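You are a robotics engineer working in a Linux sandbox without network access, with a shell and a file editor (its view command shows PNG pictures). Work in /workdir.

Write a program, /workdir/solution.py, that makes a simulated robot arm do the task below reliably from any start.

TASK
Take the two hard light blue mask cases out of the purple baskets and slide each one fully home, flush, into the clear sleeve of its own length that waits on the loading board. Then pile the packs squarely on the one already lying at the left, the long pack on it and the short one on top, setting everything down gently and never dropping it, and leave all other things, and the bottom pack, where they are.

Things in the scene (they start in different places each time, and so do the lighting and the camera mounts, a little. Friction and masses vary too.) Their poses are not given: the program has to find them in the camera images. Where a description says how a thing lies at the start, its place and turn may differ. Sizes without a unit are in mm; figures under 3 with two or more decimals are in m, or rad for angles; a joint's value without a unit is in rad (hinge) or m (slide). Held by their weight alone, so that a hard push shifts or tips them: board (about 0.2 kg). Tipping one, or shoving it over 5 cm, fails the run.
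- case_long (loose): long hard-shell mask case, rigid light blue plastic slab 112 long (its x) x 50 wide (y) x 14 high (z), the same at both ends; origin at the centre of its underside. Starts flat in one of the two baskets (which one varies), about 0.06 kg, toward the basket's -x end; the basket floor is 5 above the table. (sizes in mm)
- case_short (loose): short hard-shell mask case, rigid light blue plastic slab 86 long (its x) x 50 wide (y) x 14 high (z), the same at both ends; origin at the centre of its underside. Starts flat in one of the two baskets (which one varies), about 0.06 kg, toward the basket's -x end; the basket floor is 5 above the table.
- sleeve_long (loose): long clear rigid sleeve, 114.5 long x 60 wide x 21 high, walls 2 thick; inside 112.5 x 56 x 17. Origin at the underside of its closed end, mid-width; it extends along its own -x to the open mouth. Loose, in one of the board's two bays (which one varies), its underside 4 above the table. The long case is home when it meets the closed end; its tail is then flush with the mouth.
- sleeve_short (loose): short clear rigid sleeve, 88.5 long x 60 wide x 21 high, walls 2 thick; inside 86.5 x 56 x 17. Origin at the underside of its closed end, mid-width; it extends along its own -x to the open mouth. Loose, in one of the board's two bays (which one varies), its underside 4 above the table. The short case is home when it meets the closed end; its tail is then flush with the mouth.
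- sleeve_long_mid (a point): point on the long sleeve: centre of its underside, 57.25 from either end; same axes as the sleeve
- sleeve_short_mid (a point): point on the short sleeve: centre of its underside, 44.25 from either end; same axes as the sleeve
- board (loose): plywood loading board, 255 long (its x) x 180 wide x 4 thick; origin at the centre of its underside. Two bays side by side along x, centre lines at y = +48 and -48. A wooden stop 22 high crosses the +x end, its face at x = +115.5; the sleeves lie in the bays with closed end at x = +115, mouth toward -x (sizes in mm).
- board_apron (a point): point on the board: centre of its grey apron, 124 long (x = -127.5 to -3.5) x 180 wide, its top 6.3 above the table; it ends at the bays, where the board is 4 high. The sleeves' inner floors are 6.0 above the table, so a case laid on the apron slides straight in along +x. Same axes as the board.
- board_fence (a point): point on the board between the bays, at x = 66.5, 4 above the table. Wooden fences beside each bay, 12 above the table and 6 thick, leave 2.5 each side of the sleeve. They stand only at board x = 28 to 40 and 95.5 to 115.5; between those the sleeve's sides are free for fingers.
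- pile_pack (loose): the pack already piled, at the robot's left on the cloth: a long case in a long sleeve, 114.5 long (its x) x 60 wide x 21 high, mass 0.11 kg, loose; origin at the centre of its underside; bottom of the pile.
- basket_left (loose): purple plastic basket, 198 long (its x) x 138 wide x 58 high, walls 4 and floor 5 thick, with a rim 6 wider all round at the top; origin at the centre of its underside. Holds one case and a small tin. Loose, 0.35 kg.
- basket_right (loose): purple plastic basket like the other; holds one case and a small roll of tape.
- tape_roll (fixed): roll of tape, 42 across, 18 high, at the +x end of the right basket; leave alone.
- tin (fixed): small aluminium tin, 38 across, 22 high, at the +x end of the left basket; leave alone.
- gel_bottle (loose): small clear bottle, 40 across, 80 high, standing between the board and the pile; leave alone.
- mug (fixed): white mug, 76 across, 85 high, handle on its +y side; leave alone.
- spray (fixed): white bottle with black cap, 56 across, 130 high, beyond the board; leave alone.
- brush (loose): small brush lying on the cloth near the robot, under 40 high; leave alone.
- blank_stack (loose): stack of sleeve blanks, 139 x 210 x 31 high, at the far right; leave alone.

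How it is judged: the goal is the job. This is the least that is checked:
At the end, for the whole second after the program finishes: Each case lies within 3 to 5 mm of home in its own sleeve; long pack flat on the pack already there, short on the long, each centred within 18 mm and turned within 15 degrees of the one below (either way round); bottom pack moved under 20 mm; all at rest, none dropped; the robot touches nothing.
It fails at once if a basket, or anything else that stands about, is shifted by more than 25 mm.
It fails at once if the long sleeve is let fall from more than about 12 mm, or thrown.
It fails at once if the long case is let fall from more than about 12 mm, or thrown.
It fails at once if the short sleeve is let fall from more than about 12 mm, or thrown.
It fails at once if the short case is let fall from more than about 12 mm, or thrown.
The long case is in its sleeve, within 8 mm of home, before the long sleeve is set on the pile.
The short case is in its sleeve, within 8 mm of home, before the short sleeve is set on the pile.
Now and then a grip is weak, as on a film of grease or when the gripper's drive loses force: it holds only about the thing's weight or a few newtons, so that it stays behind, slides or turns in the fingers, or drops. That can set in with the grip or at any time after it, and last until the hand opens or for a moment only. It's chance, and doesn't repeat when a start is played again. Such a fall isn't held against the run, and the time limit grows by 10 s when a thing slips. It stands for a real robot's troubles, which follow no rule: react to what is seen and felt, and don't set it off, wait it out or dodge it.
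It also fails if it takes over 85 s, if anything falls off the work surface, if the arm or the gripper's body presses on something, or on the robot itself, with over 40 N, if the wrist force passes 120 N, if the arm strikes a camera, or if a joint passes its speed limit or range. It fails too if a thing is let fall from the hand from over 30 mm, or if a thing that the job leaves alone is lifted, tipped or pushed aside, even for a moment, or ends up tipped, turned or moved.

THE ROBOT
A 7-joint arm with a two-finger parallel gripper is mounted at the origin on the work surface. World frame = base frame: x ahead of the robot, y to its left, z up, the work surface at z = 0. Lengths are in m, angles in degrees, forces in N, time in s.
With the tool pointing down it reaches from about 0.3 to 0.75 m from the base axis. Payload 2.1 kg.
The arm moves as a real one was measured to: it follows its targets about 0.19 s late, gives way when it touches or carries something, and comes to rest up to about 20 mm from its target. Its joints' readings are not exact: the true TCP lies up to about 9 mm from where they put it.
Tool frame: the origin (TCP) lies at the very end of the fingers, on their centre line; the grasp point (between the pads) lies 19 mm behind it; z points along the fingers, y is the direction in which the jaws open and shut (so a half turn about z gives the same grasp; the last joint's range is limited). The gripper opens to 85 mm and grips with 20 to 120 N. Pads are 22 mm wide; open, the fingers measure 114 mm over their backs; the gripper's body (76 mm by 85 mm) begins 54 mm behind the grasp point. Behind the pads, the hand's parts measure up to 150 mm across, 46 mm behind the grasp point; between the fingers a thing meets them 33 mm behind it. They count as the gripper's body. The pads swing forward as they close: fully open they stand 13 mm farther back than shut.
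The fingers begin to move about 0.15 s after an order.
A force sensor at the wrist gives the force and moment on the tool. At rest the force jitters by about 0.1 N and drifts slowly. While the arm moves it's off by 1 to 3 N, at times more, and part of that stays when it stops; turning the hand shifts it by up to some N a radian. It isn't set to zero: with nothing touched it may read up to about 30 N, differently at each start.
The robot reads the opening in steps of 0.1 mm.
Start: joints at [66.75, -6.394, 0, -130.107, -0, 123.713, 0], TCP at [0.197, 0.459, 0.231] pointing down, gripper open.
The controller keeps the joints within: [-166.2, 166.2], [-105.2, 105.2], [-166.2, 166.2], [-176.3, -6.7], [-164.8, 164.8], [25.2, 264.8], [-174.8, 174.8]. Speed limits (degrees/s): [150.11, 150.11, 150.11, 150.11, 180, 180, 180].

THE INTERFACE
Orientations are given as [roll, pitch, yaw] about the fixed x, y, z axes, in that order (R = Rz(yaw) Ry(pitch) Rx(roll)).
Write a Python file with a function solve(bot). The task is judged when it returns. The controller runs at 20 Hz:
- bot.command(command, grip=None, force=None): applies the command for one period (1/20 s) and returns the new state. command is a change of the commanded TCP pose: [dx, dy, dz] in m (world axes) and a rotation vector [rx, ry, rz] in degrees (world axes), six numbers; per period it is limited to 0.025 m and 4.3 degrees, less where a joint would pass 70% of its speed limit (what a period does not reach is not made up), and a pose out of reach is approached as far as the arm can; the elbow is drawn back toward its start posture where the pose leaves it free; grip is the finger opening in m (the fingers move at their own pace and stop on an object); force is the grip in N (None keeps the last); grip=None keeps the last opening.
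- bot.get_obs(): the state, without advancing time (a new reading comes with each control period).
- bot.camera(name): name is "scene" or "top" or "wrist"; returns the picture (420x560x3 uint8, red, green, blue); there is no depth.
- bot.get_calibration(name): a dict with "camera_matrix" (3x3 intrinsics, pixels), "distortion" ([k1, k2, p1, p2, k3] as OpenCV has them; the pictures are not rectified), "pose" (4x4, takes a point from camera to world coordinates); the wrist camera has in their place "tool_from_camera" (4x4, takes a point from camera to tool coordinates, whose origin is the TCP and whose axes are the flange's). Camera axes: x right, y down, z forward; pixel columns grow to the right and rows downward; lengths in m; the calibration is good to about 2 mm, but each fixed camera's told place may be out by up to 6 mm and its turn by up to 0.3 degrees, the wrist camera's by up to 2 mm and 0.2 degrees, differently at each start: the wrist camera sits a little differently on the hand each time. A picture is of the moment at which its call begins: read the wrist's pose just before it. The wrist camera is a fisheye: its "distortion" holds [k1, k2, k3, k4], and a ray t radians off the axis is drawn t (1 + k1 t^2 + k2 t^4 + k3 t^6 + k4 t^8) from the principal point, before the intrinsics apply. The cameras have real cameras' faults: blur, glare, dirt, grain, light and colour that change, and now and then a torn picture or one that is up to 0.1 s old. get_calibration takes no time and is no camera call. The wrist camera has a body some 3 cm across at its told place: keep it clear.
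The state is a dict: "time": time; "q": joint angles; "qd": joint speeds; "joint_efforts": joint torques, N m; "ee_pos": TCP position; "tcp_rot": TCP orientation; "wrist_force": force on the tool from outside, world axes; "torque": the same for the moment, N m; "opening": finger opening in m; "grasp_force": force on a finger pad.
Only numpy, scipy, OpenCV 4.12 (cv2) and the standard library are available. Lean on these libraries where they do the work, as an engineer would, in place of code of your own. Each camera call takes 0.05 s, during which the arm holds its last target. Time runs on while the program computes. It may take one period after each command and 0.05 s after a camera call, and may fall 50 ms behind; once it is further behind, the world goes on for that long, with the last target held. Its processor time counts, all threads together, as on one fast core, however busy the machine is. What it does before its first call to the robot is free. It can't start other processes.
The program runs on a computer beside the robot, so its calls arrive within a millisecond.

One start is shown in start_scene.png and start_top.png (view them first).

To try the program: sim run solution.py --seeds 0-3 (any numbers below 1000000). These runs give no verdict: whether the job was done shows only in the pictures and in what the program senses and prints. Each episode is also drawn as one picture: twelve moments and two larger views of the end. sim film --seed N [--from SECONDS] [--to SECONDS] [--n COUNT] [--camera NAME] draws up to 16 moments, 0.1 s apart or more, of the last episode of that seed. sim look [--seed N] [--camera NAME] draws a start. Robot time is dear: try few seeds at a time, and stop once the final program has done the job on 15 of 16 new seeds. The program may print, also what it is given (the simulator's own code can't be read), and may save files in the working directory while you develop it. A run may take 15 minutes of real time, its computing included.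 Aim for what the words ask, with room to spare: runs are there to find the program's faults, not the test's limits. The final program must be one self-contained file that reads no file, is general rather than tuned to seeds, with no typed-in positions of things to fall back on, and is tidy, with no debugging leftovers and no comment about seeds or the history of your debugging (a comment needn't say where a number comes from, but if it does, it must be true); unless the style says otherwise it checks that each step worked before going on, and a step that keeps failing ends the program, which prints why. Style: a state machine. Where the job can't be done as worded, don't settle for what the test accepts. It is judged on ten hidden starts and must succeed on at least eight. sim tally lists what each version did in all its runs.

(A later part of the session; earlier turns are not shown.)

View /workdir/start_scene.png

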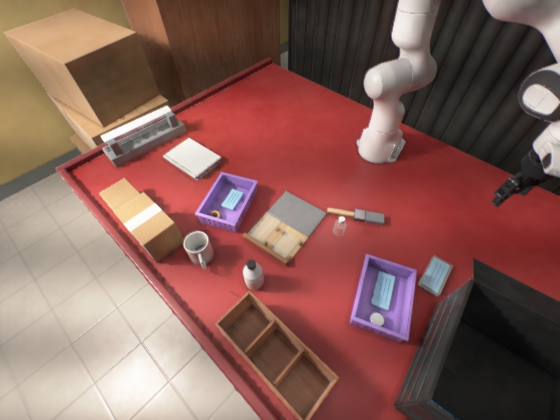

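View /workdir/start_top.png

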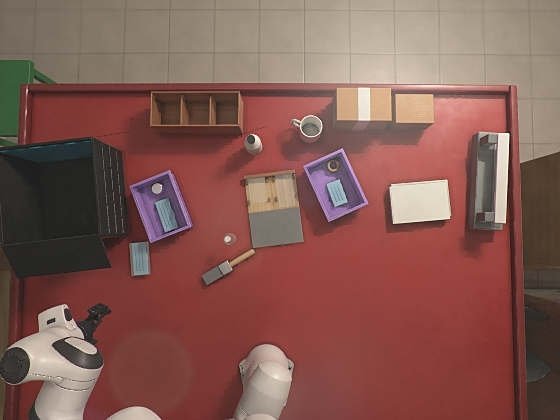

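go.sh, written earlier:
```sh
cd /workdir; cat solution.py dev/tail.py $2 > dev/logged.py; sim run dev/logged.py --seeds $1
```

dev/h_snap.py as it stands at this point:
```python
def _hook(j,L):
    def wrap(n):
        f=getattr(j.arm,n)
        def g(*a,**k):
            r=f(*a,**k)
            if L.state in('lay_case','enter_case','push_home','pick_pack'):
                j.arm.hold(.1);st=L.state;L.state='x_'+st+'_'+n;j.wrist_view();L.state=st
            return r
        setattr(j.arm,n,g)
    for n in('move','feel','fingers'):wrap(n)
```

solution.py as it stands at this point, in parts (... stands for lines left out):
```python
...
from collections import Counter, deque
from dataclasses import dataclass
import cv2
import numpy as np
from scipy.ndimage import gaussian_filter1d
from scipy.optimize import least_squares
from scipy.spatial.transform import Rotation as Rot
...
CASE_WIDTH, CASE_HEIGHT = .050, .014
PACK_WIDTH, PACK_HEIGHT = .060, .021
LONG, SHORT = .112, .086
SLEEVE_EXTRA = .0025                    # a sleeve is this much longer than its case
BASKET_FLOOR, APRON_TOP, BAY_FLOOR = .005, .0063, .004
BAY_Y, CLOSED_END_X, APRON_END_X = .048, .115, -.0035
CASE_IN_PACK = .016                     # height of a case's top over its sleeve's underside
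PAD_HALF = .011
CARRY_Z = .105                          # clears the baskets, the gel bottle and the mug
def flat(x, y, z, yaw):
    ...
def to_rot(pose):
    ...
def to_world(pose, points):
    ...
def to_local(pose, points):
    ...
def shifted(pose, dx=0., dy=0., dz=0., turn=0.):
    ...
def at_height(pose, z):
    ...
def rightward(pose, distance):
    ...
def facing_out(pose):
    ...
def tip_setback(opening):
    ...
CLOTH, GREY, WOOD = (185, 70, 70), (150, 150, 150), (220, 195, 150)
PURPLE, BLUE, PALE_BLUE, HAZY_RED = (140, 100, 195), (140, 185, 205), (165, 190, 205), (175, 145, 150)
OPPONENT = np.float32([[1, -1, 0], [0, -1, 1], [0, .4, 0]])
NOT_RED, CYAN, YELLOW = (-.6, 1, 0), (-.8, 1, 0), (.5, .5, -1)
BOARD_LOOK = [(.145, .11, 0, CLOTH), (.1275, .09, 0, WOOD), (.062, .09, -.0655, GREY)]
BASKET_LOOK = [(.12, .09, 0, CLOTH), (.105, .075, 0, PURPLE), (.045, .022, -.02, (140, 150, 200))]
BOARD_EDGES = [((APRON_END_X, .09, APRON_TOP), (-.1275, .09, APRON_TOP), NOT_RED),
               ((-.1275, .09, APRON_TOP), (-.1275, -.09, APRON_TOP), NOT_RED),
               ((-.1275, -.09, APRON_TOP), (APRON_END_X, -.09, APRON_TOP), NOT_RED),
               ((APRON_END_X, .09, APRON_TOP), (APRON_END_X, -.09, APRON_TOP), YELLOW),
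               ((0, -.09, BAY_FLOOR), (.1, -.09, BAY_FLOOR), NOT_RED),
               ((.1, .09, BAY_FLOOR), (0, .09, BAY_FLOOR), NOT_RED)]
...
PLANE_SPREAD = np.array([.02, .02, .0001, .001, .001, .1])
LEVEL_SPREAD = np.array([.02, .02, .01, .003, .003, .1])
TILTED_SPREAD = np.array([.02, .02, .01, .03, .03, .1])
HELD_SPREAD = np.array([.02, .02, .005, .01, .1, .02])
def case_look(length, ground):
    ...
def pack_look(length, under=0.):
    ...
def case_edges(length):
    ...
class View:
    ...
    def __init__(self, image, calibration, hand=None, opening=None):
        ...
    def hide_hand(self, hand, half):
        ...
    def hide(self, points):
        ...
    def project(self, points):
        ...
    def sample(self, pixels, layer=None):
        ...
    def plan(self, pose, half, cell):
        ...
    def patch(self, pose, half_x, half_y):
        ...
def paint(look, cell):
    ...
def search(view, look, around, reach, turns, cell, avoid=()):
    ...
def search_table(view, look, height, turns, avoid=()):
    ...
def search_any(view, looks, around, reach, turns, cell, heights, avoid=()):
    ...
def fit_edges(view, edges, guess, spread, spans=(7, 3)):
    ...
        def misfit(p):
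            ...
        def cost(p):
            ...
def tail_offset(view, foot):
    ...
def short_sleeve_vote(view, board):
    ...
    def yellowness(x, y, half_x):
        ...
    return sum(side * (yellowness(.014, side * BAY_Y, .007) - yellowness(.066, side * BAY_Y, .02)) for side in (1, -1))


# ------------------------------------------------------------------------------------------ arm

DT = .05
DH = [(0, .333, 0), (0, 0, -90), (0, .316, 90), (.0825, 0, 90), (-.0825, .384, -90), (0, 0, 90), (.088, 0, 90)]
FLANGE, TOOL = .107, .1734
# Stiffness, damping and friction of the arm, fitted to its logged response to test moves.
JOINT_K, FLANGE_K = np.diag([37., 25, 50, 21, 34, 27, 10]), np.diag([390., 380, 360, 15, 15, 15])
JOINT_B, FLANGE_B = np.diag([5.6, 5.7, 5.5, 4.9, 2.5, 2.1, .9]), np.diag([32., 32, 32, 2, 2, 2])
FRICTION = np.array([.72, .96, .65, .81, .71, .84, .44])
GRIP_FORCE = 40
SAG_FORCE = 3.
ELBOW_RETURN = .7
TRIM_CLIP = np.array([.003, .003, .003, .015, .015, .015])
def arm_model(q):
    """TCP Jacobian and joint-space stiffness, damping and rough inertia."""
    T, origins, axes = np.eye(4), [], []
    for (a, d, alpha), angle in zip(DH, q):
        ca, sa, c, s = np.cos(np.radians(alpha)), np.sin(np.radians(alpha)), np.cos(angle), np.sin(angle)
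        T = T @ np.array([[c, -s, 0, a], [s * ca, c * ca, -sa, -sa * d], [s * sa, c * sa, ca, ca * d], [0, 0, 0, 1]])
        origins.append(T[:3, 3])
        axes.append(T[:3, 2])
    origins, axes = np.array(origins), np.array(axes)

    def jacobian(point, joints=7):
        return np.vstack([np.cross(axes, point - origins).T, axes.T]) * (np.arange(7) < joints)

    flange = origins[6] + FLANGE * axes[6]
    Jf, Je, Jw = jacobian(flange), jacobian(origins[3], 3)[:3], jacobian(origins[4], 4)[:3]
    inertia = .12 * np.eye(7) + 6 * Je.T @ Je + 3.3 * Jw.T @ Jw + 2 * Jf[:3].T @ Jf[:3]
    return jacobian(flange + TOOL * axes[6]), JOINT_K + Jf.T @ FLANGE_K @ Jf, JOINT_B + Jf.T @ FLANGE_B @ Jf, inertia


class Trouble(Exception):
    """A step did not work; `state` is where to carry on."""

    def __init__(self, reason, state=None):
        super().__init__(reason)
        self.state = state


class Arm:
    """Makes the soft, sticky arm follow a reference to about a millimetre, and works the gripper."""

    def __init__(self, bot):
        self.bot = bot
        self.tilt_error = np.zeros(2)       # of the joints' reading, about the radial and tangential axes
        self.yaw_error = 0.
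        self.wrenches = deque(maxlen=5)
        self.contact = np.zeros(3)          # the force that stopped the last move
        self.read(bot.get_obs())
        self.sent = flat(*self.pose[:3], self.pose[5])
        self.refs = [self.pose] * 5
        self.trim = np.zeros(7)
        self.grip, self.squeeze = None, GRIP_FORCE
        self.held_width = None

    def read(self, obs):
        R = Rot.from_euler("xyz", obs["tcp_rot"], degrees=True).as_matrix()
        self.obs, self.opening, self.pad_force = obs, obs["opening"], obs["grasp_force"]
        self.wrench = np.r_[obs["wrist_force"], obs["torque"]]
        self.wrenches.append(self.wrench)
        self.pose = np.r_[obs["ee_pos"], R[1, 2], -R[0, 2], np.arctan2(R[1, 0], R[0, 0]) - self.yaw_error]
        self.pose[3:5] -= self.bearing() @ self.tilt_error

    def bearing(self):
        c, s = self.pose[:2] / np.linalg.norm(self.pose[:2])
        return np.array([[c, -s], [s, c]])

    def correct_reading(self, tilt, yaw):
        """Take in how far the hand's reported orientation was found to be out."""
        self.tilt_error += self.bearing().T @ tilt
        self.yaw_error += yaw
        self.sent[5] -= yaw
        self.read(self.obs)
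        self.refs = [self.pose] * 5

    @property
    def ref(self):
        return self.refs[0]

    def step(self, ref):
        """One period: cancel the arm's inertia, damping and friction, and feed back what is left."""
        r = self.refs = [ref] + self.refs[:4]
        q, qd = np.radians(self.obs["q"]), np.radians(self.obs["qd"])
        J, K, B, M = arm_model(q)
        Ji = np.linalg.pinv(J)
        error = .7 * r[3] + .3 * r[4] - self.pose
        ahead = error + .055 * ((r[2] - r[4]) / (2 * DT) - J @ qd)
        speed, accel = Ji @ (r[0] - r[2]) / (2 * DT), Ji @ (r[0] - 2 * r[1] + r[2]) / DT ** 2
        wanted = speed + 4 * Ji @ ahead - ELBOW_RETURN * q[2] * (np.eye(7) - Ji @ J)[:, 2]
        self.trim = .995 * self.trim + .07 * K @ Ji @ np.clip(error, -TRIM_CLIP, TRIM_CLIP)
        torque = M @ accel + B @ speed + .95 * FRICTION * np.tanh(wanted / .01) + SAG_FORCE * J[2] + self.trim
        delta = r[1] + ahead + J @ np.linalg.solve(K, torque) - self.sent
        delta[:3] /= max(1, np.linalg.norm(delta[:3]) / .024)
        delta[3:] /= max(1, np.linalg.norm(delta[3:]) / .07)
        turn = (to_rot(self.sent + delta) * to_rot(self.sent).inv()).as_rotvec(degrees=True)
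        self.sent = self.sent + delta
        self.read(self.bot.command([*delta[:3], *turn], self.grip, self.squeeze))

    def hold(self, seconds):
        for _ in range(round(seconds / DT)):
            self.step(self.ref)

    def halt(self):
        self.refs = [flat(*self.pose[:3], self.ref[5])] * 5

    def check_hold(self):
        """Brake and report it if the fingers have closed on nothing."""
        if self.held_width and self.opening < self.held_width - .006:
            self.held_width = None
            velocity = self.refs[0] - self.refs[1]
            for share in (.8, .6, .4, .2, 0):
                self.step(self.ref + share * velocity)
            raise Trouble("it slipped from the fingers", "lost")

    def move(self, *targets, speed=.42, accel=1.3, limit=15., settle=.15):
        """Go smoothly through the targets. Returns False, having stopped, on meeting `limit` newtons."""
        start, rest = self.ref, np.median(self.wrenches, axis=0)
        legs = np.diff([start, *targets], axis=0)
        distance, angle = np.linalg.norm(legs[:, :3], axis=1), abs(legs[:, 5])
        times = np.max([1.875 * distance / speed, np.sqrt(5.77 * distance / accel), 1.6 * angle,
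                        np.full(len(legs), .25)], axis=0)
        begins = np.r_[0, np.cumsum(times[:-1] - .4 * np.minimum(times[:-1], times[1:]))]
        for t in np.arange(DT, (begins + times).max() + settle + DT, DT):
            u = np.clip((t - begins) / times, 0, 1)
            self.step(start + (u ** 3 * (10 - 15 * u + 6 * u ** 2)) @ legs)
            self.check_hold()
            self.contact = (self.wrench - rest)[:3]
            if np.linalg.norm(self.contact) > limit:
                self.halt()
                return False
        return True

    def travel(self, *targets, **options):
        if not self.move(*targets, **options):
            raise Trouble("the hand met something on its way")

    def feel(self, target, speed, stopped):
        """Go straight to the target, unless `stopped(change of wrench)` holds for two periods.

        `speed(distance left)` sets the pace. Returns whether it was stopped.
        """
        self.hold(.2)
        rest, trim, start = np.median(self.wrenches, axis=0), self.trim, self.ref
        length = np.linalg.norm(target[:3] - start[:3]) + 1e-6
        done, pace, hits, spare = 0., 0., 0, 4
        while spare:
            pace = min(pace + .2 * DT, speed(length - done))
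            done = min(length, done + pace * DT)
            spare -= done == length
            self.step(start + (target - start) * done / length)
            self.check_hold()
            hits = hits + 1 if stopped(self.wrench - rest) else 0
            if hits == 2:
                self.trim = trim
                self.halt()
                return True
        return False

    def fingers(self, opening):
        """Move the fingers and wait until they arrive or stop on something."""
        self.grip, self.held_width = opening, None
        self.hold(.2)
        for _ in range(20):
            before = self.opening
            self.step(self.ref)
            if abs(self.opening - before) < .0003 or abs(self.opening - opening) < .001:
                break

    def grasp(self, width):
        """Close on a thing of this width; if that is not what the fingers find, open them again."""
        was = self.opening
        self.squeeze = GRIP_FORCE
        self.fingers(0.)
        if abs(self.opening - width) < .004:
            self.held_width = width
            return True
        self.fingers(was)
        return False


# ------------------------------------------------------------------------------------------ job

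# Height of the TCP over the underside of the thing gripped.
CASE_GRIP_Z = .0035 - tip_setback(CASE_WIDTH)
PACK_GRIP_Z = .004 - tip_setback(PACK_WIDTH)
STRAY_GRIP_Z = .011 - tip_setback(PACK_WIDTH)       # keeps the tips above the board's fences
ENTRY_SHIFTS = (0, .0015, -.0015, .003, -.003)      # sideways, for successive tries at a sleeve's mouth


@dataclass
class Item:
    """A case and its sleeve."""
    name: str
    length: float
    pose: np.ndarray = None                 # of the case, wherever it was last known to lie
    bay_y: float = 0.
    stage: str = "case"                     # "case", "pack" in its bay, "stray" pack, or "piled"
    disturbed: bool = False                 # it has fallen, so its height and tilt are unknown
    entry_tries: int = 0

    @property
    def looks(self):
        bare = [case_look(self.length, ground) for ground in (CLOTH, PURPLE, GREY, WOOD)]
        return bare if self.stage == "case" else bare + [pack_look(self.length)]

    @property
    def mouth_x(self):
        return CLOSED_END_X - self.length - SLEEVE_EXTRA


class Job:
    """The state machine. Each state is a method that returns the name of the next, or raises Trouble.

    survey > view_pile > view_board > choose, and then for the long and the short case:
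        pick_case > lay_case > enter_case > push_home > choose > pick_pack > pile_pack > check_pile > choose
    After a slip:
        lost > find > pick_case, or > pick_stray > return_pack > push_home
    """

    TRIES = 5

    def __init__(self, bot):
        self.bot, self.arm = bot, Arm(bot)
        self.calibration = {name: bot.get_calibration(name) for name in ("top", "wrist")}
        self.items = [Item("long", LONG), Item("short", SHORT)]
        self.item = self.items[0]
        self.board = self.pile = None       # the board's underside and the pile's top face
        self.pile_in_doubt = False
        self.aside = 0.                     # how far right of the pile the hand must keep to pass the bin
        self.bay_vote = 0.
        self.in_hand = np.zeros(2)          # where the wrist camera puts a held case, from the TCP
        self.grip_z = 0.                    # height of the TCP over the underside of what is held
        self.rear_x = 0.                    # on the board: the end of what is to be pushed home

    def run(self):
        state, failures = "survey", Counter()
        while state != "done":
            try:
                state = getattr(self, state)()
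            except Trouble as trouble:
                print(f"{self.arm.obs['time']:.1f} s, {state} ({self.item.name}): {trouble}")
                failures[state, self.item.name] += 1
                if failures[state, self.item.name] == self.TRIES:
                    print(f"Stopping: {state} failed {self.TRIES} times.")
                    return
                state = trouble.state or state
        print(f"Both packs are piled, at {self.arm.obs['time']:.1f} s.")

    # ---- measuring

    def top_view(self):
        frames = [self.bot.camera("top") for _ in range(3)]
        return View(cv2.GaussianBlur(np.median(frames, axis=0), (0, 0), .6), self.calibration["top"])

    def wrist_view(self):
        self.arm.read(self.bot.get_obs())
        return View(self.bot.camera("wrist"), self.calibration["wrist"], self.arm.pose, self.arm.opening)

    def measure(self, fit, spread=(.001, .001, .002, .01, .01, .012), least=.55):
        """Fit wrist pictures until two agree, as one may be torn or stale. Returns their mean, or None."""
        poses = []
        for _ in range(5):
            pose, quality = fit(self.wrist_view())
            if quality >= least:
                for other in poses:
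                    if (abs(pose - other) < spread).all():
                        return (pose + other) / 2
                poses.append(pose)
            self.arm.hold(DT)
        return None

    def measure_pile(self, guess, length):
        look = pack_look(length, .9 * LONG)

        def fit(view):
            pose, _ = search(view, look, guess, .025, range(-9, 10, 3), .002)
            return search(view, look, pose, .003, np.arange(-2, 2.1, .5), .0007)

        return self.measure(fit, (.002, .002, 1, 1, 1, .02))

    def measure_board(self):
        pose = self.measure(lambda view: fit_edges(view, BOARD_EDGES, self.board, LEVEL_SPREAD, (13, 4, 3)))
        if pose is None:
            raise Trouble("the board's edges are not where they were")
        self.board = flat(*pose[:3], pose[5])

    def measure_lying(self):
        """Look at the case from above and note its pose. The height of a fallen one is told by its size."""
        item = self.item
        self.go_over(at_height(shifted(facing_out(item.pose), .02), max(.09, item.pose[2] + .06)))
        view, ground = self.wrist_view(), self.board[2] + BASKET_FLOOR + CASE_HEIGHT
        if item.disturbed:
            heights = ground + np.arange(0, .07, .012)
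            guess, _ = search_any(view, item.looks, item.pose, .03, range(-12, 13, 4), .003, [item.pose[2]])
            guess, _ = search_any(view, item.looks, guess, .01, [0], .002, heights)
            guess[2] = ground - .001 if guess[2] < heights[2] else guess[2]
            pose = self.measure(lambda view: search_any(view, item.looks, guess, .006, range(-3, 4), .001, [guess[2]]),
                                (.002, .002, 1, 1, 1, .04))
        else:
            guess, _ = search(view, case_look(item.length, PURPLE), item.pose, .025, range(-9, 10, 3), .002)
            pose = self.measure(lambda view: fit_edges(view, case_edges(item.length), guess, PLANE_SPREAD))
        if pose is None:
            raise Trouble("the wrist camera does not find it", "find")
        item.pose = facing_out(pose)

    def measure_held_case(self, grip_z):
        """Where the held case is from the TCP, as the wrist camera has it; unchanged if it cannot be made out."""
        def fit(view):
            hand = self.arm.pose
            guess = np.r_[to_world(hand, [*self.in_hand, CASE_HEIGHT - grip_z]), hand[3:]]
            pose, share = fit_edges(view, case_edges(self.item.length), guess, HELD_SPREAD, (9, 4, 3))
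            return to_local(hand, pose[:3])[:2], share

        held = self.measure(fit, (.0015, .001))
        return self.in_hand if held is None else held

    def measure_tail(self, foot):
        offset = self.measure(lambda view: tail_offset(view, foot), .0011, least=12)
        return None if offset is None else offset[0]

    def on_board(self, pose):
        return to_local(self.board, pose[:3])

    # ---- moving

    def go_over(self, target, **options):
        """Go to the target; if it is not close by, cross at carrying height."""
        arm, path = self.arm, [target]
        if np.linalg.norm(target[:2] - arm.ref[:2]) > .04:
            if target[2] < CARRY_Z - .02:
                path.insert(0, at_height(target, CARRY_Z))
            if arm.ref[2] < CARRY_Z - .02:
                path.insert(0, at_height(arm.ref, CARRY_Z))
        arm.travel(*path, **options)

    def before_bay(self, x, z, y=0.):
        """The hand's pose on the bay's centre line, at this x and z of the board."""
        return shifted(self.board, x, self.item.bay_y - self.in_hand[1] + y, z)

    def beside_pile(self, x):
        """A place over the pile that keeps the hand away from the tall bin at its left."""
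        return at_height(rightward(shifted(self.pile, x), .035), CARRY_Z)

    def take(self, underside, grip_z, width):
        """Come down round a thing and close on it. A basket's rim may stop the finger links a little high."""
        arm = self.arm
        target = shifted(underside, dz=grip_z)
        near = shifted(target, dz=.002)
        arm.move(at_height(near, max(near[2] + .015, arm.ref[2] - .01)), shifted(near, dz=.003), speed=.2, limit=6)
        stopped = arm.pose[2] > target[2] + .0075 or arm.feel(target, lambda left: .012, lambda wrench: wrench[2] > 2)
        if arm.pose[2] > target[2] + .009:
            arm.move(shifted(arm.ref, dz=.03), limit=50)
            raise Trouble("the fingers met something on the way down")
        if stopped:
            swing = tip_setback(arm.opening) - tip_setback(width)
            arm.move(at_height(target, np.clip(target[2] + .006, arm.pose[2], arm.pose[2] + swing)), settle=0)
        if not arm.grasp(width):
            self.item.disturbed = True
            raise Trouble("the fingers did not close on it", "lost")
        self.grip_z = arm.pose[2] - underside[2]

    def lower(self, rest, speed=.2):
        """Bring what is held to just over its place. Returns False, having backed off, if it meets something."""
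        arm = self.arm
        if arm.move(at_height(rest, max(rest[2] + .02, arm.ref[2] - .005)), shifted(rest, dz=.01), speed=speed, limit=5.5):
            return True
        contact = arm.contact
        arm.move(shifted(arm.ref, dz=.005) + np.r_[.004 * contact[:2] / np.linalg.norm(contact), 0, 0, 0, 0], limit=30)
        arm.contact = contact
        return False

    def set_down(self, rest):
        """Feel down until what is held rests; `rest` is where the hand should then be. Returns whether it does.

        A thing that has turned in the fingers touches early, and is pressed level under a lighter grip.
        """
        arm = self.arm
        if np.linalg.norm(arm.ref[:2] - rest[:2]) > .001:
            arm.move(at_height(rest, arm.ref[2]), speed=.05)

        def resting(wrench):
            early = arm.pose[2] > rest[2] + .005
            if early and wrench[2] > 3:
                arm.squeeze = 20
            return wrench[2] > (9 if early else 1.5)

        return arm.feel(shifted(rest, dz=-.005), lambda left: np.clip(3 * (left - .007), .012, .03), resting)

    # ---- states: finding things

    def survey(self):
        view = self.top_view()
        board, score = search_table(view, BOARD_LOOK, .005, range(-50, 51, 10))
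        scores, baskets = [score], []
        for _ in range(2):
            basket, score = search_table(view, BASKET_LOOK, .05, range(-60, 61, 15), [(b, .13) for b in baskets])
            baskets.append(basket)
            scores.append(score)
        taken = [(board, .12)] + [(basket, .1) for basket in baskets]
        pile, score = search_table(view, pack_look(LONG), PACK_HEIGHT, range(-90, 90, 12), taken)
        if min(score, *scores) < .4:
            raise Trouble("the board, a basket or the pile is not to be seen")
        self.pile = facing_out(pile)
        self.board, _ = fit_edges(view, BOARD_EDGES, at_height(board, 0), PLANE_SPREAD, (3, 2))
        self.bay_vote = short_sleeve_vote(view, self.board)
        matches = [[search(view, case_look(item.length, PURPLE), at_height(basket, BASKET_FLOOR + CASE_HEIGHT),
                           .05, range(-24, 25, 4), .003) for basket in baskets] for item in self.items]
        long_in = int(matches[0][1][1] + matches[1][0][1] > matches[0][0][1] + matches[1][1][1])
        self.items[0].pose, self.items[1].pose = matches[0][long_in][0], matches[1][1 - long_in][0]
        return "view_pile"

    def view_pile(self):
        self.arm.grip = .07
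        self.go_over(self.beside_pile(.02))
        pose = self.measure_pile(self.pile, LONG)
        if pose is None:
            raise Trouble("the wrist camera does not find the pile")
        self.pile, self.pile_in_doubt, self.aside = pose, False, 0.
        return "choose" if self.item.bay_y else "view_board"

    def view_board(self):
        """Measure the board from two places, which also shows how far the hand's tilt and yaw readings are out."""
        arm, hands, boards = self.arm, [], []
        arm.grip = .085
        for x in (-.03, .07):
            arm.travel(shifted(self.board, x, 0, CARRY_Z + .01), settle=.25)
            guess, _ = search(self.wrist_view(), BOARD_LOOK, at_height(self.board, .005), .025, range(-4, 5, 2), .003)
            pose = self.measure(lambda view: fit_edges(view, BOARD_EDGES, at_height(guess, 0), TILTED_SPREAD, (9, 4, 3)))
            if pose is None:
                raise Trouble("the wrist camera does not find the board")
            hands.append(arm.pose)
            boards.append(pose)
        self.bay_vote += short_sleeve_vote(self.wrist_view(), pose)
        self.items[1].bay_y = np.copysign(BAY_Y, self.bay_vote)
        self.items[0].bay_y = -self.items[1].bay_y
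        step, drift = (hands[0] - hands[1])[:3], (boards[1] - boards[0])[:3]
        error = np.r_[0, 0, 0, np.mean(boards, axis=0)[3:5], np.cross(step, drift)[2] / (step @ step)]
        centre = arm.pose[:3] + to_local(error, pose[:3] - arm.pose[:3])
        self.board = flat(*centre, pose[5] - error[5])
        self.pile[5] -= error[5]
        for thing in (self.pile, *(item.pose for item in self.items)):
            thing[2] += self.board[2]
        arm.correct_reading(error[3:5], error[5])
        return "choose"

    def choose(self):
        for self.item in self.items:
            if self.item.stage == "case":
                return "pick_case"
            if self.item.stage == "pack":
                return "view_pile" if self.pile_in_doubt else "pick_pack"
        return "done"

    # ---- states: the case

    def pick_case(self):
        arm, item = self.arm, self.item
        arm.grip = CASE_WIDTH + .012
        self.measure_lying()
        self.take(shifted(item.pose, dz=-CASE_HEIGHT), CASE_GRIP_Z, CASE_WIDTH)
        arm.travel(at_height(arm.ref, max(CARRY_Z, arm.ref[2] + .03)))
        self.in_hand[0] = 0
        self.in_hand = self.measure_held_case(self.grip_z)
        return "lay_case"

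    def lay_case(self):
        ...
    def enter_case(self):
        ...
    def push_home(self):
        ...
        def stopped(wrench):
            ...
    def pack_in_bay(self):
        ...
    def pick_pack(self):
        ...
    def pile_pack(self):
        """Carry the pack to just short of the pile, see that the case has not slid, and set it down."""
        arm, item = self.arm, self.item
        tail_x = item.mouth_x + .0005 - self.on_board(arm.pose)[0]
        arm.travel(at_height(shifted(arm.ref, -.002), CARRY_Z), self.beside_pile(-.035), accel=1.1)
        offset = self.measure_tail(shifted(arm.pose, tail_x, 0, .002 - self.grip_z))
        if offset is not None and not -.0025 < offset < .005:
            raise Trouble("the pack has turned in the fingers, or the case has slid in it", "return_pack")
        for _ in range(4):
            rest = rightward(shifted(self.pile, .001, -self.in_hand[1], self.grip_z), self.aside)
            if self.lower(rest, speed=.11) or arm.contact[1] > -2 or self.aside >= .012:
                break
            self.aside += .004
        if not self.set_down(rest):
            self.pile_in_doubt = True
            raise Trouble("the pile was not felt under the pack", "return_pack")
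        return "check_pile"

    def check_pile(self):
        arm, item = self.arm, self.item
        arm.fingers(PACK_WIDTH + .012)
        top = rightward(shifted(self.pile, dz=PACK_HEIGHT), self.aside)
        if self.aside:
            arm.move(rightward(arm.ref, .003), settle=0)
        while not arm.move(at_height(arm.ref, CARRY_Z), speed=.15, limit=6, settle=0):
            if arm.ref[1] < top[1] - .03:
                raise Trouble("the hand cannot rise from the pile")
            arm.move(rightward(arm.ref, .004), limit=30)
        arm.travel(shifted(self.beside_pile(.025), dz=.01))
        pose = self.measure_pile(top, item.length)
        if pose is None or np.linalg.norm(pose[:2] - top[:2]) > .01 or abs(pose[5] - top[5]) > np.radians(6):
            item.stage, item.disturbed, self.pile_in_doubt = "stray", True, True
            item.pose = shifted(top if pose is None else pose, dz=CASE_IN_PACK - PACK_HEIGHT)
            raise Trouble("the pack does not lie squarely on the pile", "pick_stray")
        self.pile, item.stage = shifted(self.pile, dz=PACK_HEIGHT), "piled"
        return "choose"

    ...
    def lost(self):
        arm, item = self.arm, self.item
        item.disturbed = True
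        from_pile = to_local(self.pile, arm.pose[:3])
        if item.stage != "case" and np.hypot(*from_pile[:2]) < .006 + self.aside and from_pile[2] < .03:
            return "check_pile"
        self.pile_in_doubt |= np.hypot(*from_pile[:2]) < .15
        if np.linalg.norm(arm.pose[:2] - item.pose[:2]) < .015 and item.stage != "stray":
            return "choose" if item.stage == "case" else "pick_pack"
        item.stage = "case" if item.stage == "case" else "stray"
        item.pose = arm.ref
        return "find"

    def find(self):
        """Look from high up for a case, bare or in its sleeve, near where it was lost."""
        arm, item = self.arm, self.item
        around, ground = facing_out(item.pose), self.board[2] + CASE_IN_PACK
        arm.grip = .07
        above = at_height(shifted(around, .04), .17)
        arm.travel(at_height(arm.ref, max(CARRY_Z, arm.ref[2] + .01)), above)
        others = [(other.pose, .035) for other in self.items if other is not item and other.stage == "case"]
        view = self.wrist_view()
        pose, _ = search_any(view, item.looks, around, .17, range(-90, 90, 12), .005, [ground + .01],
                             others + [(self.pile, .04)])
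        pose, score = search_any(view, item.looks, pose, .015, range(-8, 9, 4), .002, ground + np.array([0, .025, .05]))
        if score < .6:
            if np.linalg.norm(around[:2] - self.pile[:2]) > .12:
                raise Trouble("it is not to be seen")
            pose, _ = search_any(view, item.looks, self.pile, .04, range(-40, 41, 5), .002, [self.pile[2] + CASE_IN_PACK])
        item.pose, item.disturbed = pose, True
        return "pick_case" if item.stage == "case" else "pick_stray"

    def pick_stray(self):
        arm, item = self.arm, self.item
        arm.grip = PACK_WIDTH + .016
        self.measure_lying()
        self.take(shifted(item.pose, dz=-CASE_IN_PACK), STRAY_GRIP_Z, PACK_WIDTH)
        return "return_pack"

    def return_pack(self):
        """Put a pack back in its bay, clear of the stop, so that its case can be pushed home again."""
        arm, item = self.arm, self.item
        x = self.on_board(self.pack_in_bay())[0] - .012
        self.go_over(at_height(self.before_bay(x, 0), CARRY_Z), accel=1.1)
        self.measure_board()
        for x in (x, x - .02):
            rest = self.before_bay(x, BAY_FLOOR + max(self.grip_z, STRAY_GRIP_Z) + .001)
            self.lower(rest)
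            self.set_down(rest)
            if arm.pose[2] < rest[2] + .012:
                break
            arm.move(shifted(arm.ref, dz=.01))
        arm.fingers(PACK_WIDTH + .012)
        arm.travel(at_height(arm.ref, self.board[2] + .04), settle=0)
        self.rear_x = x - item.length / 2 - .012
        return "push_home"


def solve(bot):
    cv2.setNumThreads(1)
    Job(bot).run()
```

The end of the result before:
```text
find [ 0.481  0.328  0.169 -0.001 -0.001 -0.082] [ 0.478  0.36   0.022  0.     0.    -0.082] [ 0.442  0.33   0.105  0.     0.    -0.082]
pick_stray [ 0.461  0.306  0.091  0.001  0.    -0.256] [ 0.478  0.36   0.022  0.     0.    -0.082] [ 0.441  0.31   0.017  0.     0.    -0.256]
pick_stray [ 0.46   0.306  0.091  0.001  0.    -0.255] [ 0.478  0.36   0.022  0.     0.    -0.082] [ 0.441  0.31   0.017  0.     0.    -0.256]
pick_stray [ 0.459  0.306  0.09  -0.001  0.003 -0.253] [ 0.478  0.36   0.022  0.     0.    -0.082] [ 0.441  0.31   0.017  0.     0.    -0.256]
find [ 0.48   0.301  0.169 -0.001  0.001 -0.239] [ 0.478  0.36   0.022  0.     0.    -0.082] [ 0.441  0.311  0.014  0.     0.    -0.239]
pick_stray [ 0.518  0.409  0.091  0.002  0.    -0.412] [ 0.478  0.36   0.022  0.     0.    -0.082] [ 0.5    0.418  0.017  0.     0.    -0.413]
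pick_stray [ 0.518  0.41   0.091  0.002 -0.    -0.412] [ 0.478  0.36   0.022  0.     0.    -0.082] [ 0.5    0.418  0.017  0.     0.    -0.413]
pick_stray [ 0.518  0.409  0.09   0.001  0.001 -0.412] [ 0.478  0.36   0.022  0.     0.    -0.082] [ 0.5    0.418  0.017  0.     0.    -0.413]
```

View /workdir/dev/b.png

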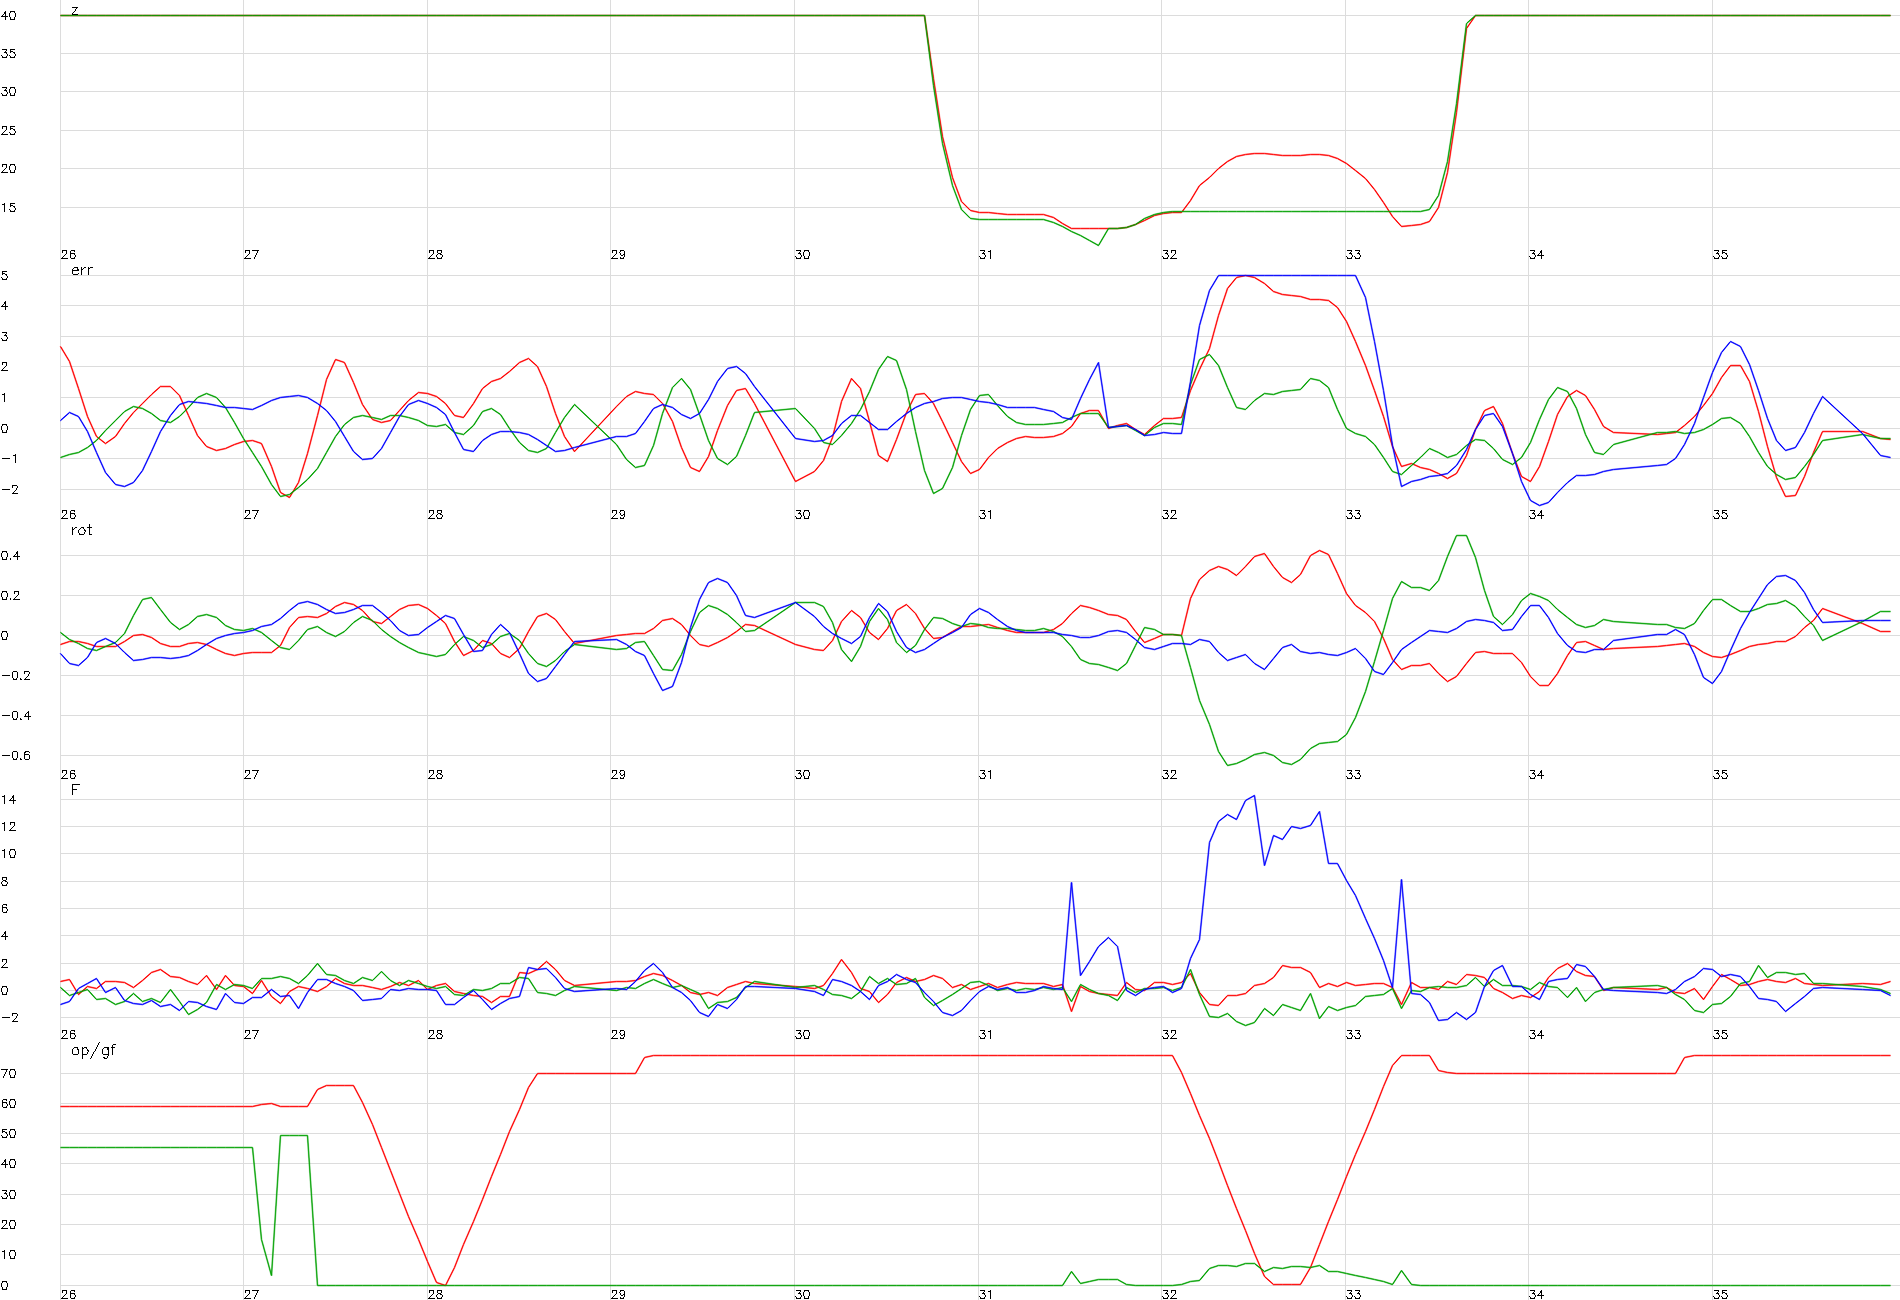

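```bash
cd /workdir; python3 -c "
import pickle,numpy as np
from solution import *
d=pickle.load(open('dev/runs/4691.pkl','rb'));L=[l for l in d['log'] if 31.1<l[2]['time']<31.8];w=np.array([np.r_[l[2]['wrist_force'],l[2]['torque']] for l in L]);w-=np.median(w[:5],0);R=to_rot(L[0][1]).inv()
for x in w[5:]:f,m=R.apply(x[:3]),R.apply(x[3:]);print(f.round(2),m.round(3),round(m[0]-.19*f[1],3))"
python3 - <<'E'
s=open('solution.py').read()
def rep(a,b,n=1):
    global s
    assert s.count(a)==n,(a,s.count(a))
    s=s.replace(a,b)
def between(a,b,new):
    global s
    i=s.index(a);j=s.index(b,i);s=s[:i]+new+s[j:]
rep("self.contact = np.zeros(3)          # the force that stopped the last move","self.contact = np.zeros(6)          # the wrench that stopped the last move")
between("    def check_hold","        start, rest = self.ref",'''    def brake(self):
        velocity = self.refs[0] - self.refs[1]
        for share in (.8, .6, .4, .2, 0):
            self.step(self.ref + share * velocity)

    def check_hold(self):
        """Stop and report it if the fingers have closed on nothing."""
        if self.held_width and self.opening < self.held_width - .006:
            self.held_width = None
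            self.brake()
            raise Trouble("it slipped from the fingers", "lost")

    def move(self, *targets, speed=.42, accel=1.3, limit=15., settle=.15, least_grip=0.):
        """Go smoothly through the targets.

        Returns False, having stopped, on meeting `limit` newtons or if the pads press less than `least_grip`.
        """
''')
rep("""            self.contact = (self.wrench - rest)[:3]
            if np.linalg.norm(self.contact) > limit:
                self.halt()
                return False
""","""            self.contact = self.wrench - rest
            if np.linalg.norm(self.contact[:3]) > limit:
                self.halt()
                return False
            if self.pad_force < least_grip:
                self.brake()
                return False
""")
rep("            hits = hits + 1 if stopped(self.wrench - rest) else 0","            self.contact = self.wrench - rest\n            hits = hits + 1 if stopped(self.contact) else 0")
rep("contact[:2] / np.linalg.norm(contact)","contact[:2] / np.linalg.norm(contact[:3])")
between("    def take(self","    def lower(",'''    def straddle(self, target, width):
        """Come down round a thing. A basket's rim may stop the finger links a little above a case's full depth."""
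        arm, item = self.arm, self.item
        leeway = .009 if width == CASE_WIDTH else .002
        clear = arm.move(at_height(target, max(target[2] + .017, arm.ref[2] - .01)), shifted(target, dz=.005),
                         speed=.12 if item.disturbed else .2, limit=6)
        if clear or arm.pose[2] < target[2] + .0075:
            clear = not arm.feel(target, lambda left: .012, lambda wrench: wrench[2] > 2)
        if clear:
            return
        if arm.pose[2] > target[2] + leeway:
            force, moment = to_rot(arm.pose).apply(arm.contact.reshape(2, 3), inverse=True)
            self.blocked_side = np.sign(moment[0] - SENSOR_TO_TIPS * force[1])
            arm.move(shifted(arm.ref, dz=.03), limit=50)
            raise Trouble("the fingers met something on the way down", "drag_clear" if item.disturbed else None)
        swing = tip_setback(arm.opening) - tip_setback(width)
        arm.move(at_height(target, np.clip(target[2] + .006, arm.pose[2], arm.pose[2] + swing)), settle=0)

    def take(self, underside, grip_z, width):
        """Grip a thing and lift it to carrying height. If the grip goes weak on the way up, put it back and regrip."""
        arm = self.arm
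        self.straddle(shifted(underside, dz=grip_z), width)
        start, opening = arm.ref, arm.opening
        for least_grip in (.75 * GRIP_FORCE, .75 * GRIP_FORCE, 0):
            if not arm.grasp(width):
                raise Trouble("the fingers did not close on it", "lost")
            self.grip_z = arm.pose[2] - underside[2]
            if arm.move(at_height(start, max(CARRY_Z, start[2] + .03)), settle=0, least_grip=least_grip):
                return
            print(f"{arm.obs['time']:.1f} s: the grip is not sound, so it is taken afresh")
            if arm.pose[2] > start[2] + .02:
                self.lower(start)
            self.set_down(start)
            arm.fingers(opening)
            arm.move(start, settle=0)
        raise Trouble("it cannot be lifted", "lost")

''')
rep("FLANGE, TOOL = .107, .1734\n","FLANGE, TOOL = .107, .1734\nSENSOR_TO_TIPS = .19\n")
rep("        self.rear_x = 0. ","        self.blocked_side = 0               # which finger last came down on something: +1 left, -1 right\n        self.rear_x = 0. ")
rep("        arm.travel(at_height(arm.ref, max(CARRY_Z, arm.ref[2] + .03)))\n        self.in_hand[0] = 0","        arm.hold(.1)\n        self.in_hand[0] = 0")
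rep("        arm.travel(at_height(shifted(arm.ref, -.002), CARRY_Z), self.beside_pile(-.035), accel=1.1)\n","        arm.travel(self.beside_pile(-.035), accel=1.1)\n")
rep("self.lower(rest, speed=.11)","self.lower(rest, speed=.14)")
rep("speed=.15, limit=6, settle=0","speed=.15 if self.aside else .25, limit=6, settle=0")
between("    def choose","    # ---- states: the case",'''    def choose(self):
        for item in self.items:
            if item.stage != "piled":
                self.item = item
                pile_hidden = item.stage == "stray" and np.linalg.norm(item.pose[:2] - self.pile[:2]) < .05
                if self.pile_in_doubt and not pile_hidden:
                    return "view_pile"
                return {"case": "pick_case", "pack": "pick_pack", "stray": "pick_stray"}[item.stage]
        return "done"

''')
rep("        self.pile_in_doubt |= np.hypot(*from_pile[:2]) < .15\n","")
rep("""            return "choose" if item.stage == "case" else "pick_pack\"""","""            return "choose\"""")
rep("""        return "pick_case" if item.stage == "case" else "pick_stray"
""","""        self.pile_in_doubt |= np.linalg.norm(pose[:2] - self.pile[:2]) < .14
        return "choose"

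    def drag_clear(self):
        \"\"\"Press on a fallen thing's top with shut fingers and draw it away from what is in one finger's way.\"\"\"
        arm, item = self.arm, self.item
        press = shifted(item.pose, dy=-.008 * self.blocked_side)
        arm.grip = 0.
        arm.travel(at_height(press, max(arm.ref[2], press[2] + .04)), shifted(press, dz=.018), speed=.2, limit=6)
        if arm.feel(shifted(press, dz=-.008), lambda left: .025, lambda wrench: wrench[2] > 1.5):
            arm.move(shifted(arm.ref, dz=-.002), shifted(arm.ref, 0, -.03 * self.blocked_side, -.002), speed=.07)
            item.pose = shifted(item.pose, dy=-.025 * self.blocked_side)
        arm.travel(shifted(arm.ref, dz=.03), settle=0)
        return "choose"
""")
between("    def return_pack","\n\ndef solve",'''    def return_pack(self):
        """Put a pack back in its bay against the stop, so that its case can be pushed home again."""
        arm, item = self.arm, self.item
        x, z = self.on_board(self.pack_in_bay())[0], BAY_FLOOR + self.grip_z
        self.go_over(at_height(self.before_bay(x - .035, 0), CARRY_Z), accel=1.1)
        self.measure_board()
        self.lower(self.before_bay(x - .035, z))
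        across = to_rot(self.board).apply([0, 1, 0])
        met = arm.feel(self.before_bay(x - .003, self.on_board(arm.ref)[2]), lambda left: .025,
                       lambda wrench: wrench[3:] @ across > .13)
        x = self.on_board(arm.pose)[0] - .002 * met
        self.set_down(self.before_bay(x, z + .002))
        arm.fingers(PACK_WIDTH + .012)
        arm.travel(at_height(arm.ref, self.board[2] + .04), settle=0)
        self.rear_x = x - item.length / 2 - .02
        return "push_home"
''')
rep("STRAY_GRIP_Z = .011","STRAY_GRIP_Z = .008")
rep("""        self.take(shifted(item.pose, dz=-CASE_IN_PACK), STRAY_GRIP_Z, PACK_WIDTH)
""","""        self.take(shifted(item.pose, dz=-CASE_IN_PACK), STRAY_GRIP_Z, PACK_WIDTH)
        self.grip_z += .003                 # a fallen thing's height is taken a little high
""") if 0 else None
rep("        lost > find > pick_case, or > pick_stray > return_pack > push_home","        lost > find > choose > pick_case, or > pick_stray > return_pack > push_home; drag_clear makes room to grip")
open('solution.py','w').write(s)
E
sed -i 's/plan={.*/plan={("pile_pack",rng.choice(["long","short"])):rng.uniform(.4,1.3)}/' dev/h_drop.py;  sh dev/go.sh 12-15 dev/h_drop.py
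```

```text
[-0.01  0.1   0.29] [0.031 0.005 0.002] 0.012
[-0.2  -0.06  0.14] [-0.002  0.005  0.001] 0.009
[-0.09  0.06  0.06] [ 0.004 -0.004 -0.005] -0.008
[-1.78 -1.38  7.93] [-0.065  0.42   0.06 ] 0.198
[-0.26  0.28  1.08] [0.13  0.059 0.007] 0.076
[-0.59 -0.17  2.16] [0.045 0.136 0.035] 0.077
[-0.64 -0.46  3.25] [0.047 0.125 0.017] 0.135
[-0.69 -0.61  3.86] [-0.012  0.143  0.022] 0.103
[-0.67 -1.04  3.23] [-0.068  0.167  0.027] 0.129
seed 12: ran (83.7 s, 0.5 s of it while the program computed)
  peaks (forces smoothed over 0.04 s; joint_speed as a share of its limit): {'wrist_N': 7.81, 'joint_speed': 0.46}
  printed:
    DROP ('pile_pack', 'short') 55.9 [600.5 -15.3 104.6]
    56.6 s, pile_pack (short): it slipped from the fingers
    Both packs are piled, at 82.2 s.
    tag 7697 vote -0.139 tilt [-0.7 -0.2] yaw 1.53 in_hand [-1.8  0.7]
    survey@0.0 view_pile@0.4 P[ 4.2 -5.4 1.5] view_board@2.4
     choose@5.8 pick_case@5.8 C[618.3 262. 21.3 -6.9] held[-1.2 0.5] lay_case@10.6 down(True -0.7 gz 1.5) enter_case@15.0 B[538.7 -21.8 1.6 2.4] held[-0.7 0.7] B[538.8 -21.8 1.6 2.5] push_home@18.4 B[539.7 -21.7 1.8 2.3]
     choose@22.9 pick_pack@22.9 B[540.4 -22.1 2.3 2.1] tail(-0.5) pile_pack@26.6 tail(-0.5) down(True -0.4 gz -0.5) check_pile@31.4 P[ 0.1 -0.3 0.5]
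     choose@33.0 pick_case@33.0 C[ 506.9 -310.1 21.3 -4.3] held[-1.7 0.7] lay_case@39.5 down(True -0.5 gz 1.1) enter_case@43.8 B[540.9 -21.8 1.5 2.2] held[-1.8 1.1] B[541.1 -21.9 1.5 2.1] push_home@47.1 B[541.7 -21.9 1.5 2.3]
     choose@51.4 pick_pack@51.4 B[542.3 -22.2 1.5 2.1] tail(0.0) pile_pack@55.2 lost@56.6 find@56.6
     choose@57.7 pick_stray@57.7 C[555.2 119. 19.5 30.8] return_pack@62.2 B[543. -23.2 2. 2.1] down(True -1.2 gz 3.7) push_home@68.2 B[543.5 -21.9 1.8 2.6]
     choose@72.0 pick_pack@72.0 B[544. -22.3 1.5 2.4] tail(0.0) pile_pack@75.7 tail(0.0) down(True -1.5 gz -0.3) check_pile@80.8 P[-5.8 -3.6 -1. ]
     choose@82.3
    weak [(56.1, 0)]
seed 13: ran (94.12 s, 0.57 s of it while the program computed)
  peaks (forces smoothed over 0.04 s; joint_speed as a share of its limit): {'wrist_N': 19.89, 'joint_speed': 0.56}
  printed:
    36.6 s: the grip is not sound, so it is taken afresh
    DROP ('pile_pack', 'short') 56.6 [486.2 227.  105.8]
    57.4 s, pile_pack (short): it slipped from the fingers
    61.8 s, pick_stray (short): the fingers met something on the way down
    82.9 s: the grip is not sound, so it is taken afresh
    83.2 s, pick_pack (short): it slipped from the fingers
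    Both packs are piled, at 92.7 s.
    tag 4691 vote 0.150 tilt [-0.5 -0.1] yaw 1.65 in_hand [-1.6  1.8]
    survey@0.0 view_pile@0.4 P[ 0.6 -4.7 1. ] view_board@2.7
     choose@5.9 pick_case@5.9 C[ 429.1 -261.5 20.6 22.9] held[-0.8 2.1] lay_case@10.7 down(True -0.5 gz 5.7) enter_case@14.8 B[506.2 -29.4 1.2 -5.4] held[0.9 2. ] B[506.3 -29.5 1.2 -5.4] push_home@18.2 B[507. -29.6 1.2 -5.2]
     choose@22.5 pick_pack@22.5 B[507.8 -29.9 1.6 -5.2] tail(-0.5) pile_pack@26.3 tail(-0.5) down(True -0.6 gz -0.6) check_pile@31.2 P[ 1.9 -0.9 -0.5]
     choose@32.9 pick_case@32.9 C[539.5 200.6 20.6 26.4] down(False -3.8 gz 1.4) held[-3.5 1.8] lay_case@40.3 down(True -1.1 gz 1.4) enter_case@44.4 B[507. -29.3 1.3 -5. ] held[-1.6 1.8] B[507.2 -29.3 1.2 -5. ] push_home@47.7 B[507.6 -29.3 1.3 -5.2]
     choose@51.8 pick_pack@51.8 B[508.2 -29.5 1.6 -5.4] tail(-0.5) pile_pack@55.6 lost@57.4 find@57.4
     choose@58.4 view_pile@58.4 P[ 1.4 0.4 -2.5]
     choose@59.3 pick_stray@59.3 C[429.1 293.8 19.6 -7.7] drag_clear@61.8
     choose@65.2 pick_stray@65.2 C[426.8 268. 19.6 -0.7] return_pack@69.4 B[508.5 -30.4 1.6 -5.6] down(True -0.4 gz 3.5) push_home@75.6 B[510.1 -29.1 1.3 -5.9]
     choose@79.4 pick_pack@79.4 B[510.7 -29.3 1.6 -6. ] tail(-0.2) lost@83.2
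     choose@83.2 pick_pack@83.2 B[511.5 -29.2 1.6 -6.1] tail(-1.5) pile_pack@86.8 tail(-1.2) down(True -0.7 gz -0.5) check_pile@91.2 P[-3.3 0.6 1. ]
     choose@92.7
    weak [(15.0, 14), (36.4, 14), (56.8, 0), (82.7, 7)]
seed 14: stopped at 85.00 s: out of time (85.0 s, 0.47 s of it while the program computed)
  peaks (forces smoothed over 0.04 s; joint_speed as a share of its limit): {'wrist_N': 7.89, 'joint_speed': 0.48}
  printed:
    DROP ('pile_pack', 'long') 29.0 [445.1 236.1 106. ]
    29.7 s, pile_pack (long): it slipped from the fingers
seed 15: ran (83.33 s, 0.57 s of it while the program computed)
  peaks (forces smoothed over 0.04 s; joint_speed as a share of its limit): {'wrist_N': 7.59, 'joint_speed': 0.42}
  printed:
    DROP ('pile_pack', 'long') 27.4 [643.   17.9 104.7]
    28.2 s, pile_pack (long): it slipped from the fingers
    Both packs are piled, at 81.9 s.
    tag 6005 vote -0.113 tilt [-0.8 -0.5] yaw 1.45 in_hand [-1.  -0.9]
    survey@0.0 view_pile@0.4 P[ 8.2 -4.3 1. ] view_board@2.6
     choose@6.2 pick_case@6.2 C[ 586.8 -303.8 21.5 6. ] held[-0. -0.9] lay_case@10.8 down(True -0.5 gz 1.2) enter_case@15.4 B[594.4 -38.5 2. -9.1] held[ 0.6 -0.9] B[594.5 -38.5 2. -9.2] push_home@18.8 B[594.9 -38.5 2.2 -9.2]
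     choose@23.1 pick_pack@23.1 B[595.5 -38.9 2.7 -9.5] tail(-1.0) pile_pack@26.9 lost@28.2 find@28.2
     choose@29.3 pick_stray@29.3 C[598.7 103.9 20.7 -23.9] return_pack@33.8 B[595.4 -40. 2.3 -9.8] down(True -0.2 gz 3.8) push_home@39.4 B[595.9 -38.5 2.2 -9.5]
     choose@43.3 pick_pack@43.3 B[596. -38.9 2.5 -9.8] tail(-0.5) pile_pack@47.0 tail(-0.2) down(True -1.6 gz -0.3) check_pile@52.5 P[0.7 0.7 0.5]
     choose@54.1 pick_case@54.1 C[531.2 317.1 21.6 16.4] held[-2.8 -0.9] lay_case@58.6 down(True 0.1 gz 1.4) enter_case@63.4 B[596.7 -38.8 1.9 -9.6] held[-1. -1.] B[596.8 -38.9 1.9 -9.6] push_home@66.8 B[597.9 -39.1 1.9 -9.4]
     choose@71.1 pick_pack@71.1 B[598.4 -39.5 1.9 -9.5] tail(-0.5) pile_pack@74.8 tail(0.8) down(True -2.5 gz -0.1) check_pile@80.4 P[-4.7 0.5 1. ]
     choose@81.9
    weak [(27.6, 0)]
seed 12 drawn, picture: /workdir/pics/film_26_12.png
seed 13 drawn, picture: /workdir/pics/film_26_13.png
seed 14 drawn, picture: /workdir/pics/film_26_14.png
seed 15 drawn, picture: /workdir/pics/film_26_15.png
4 run
```

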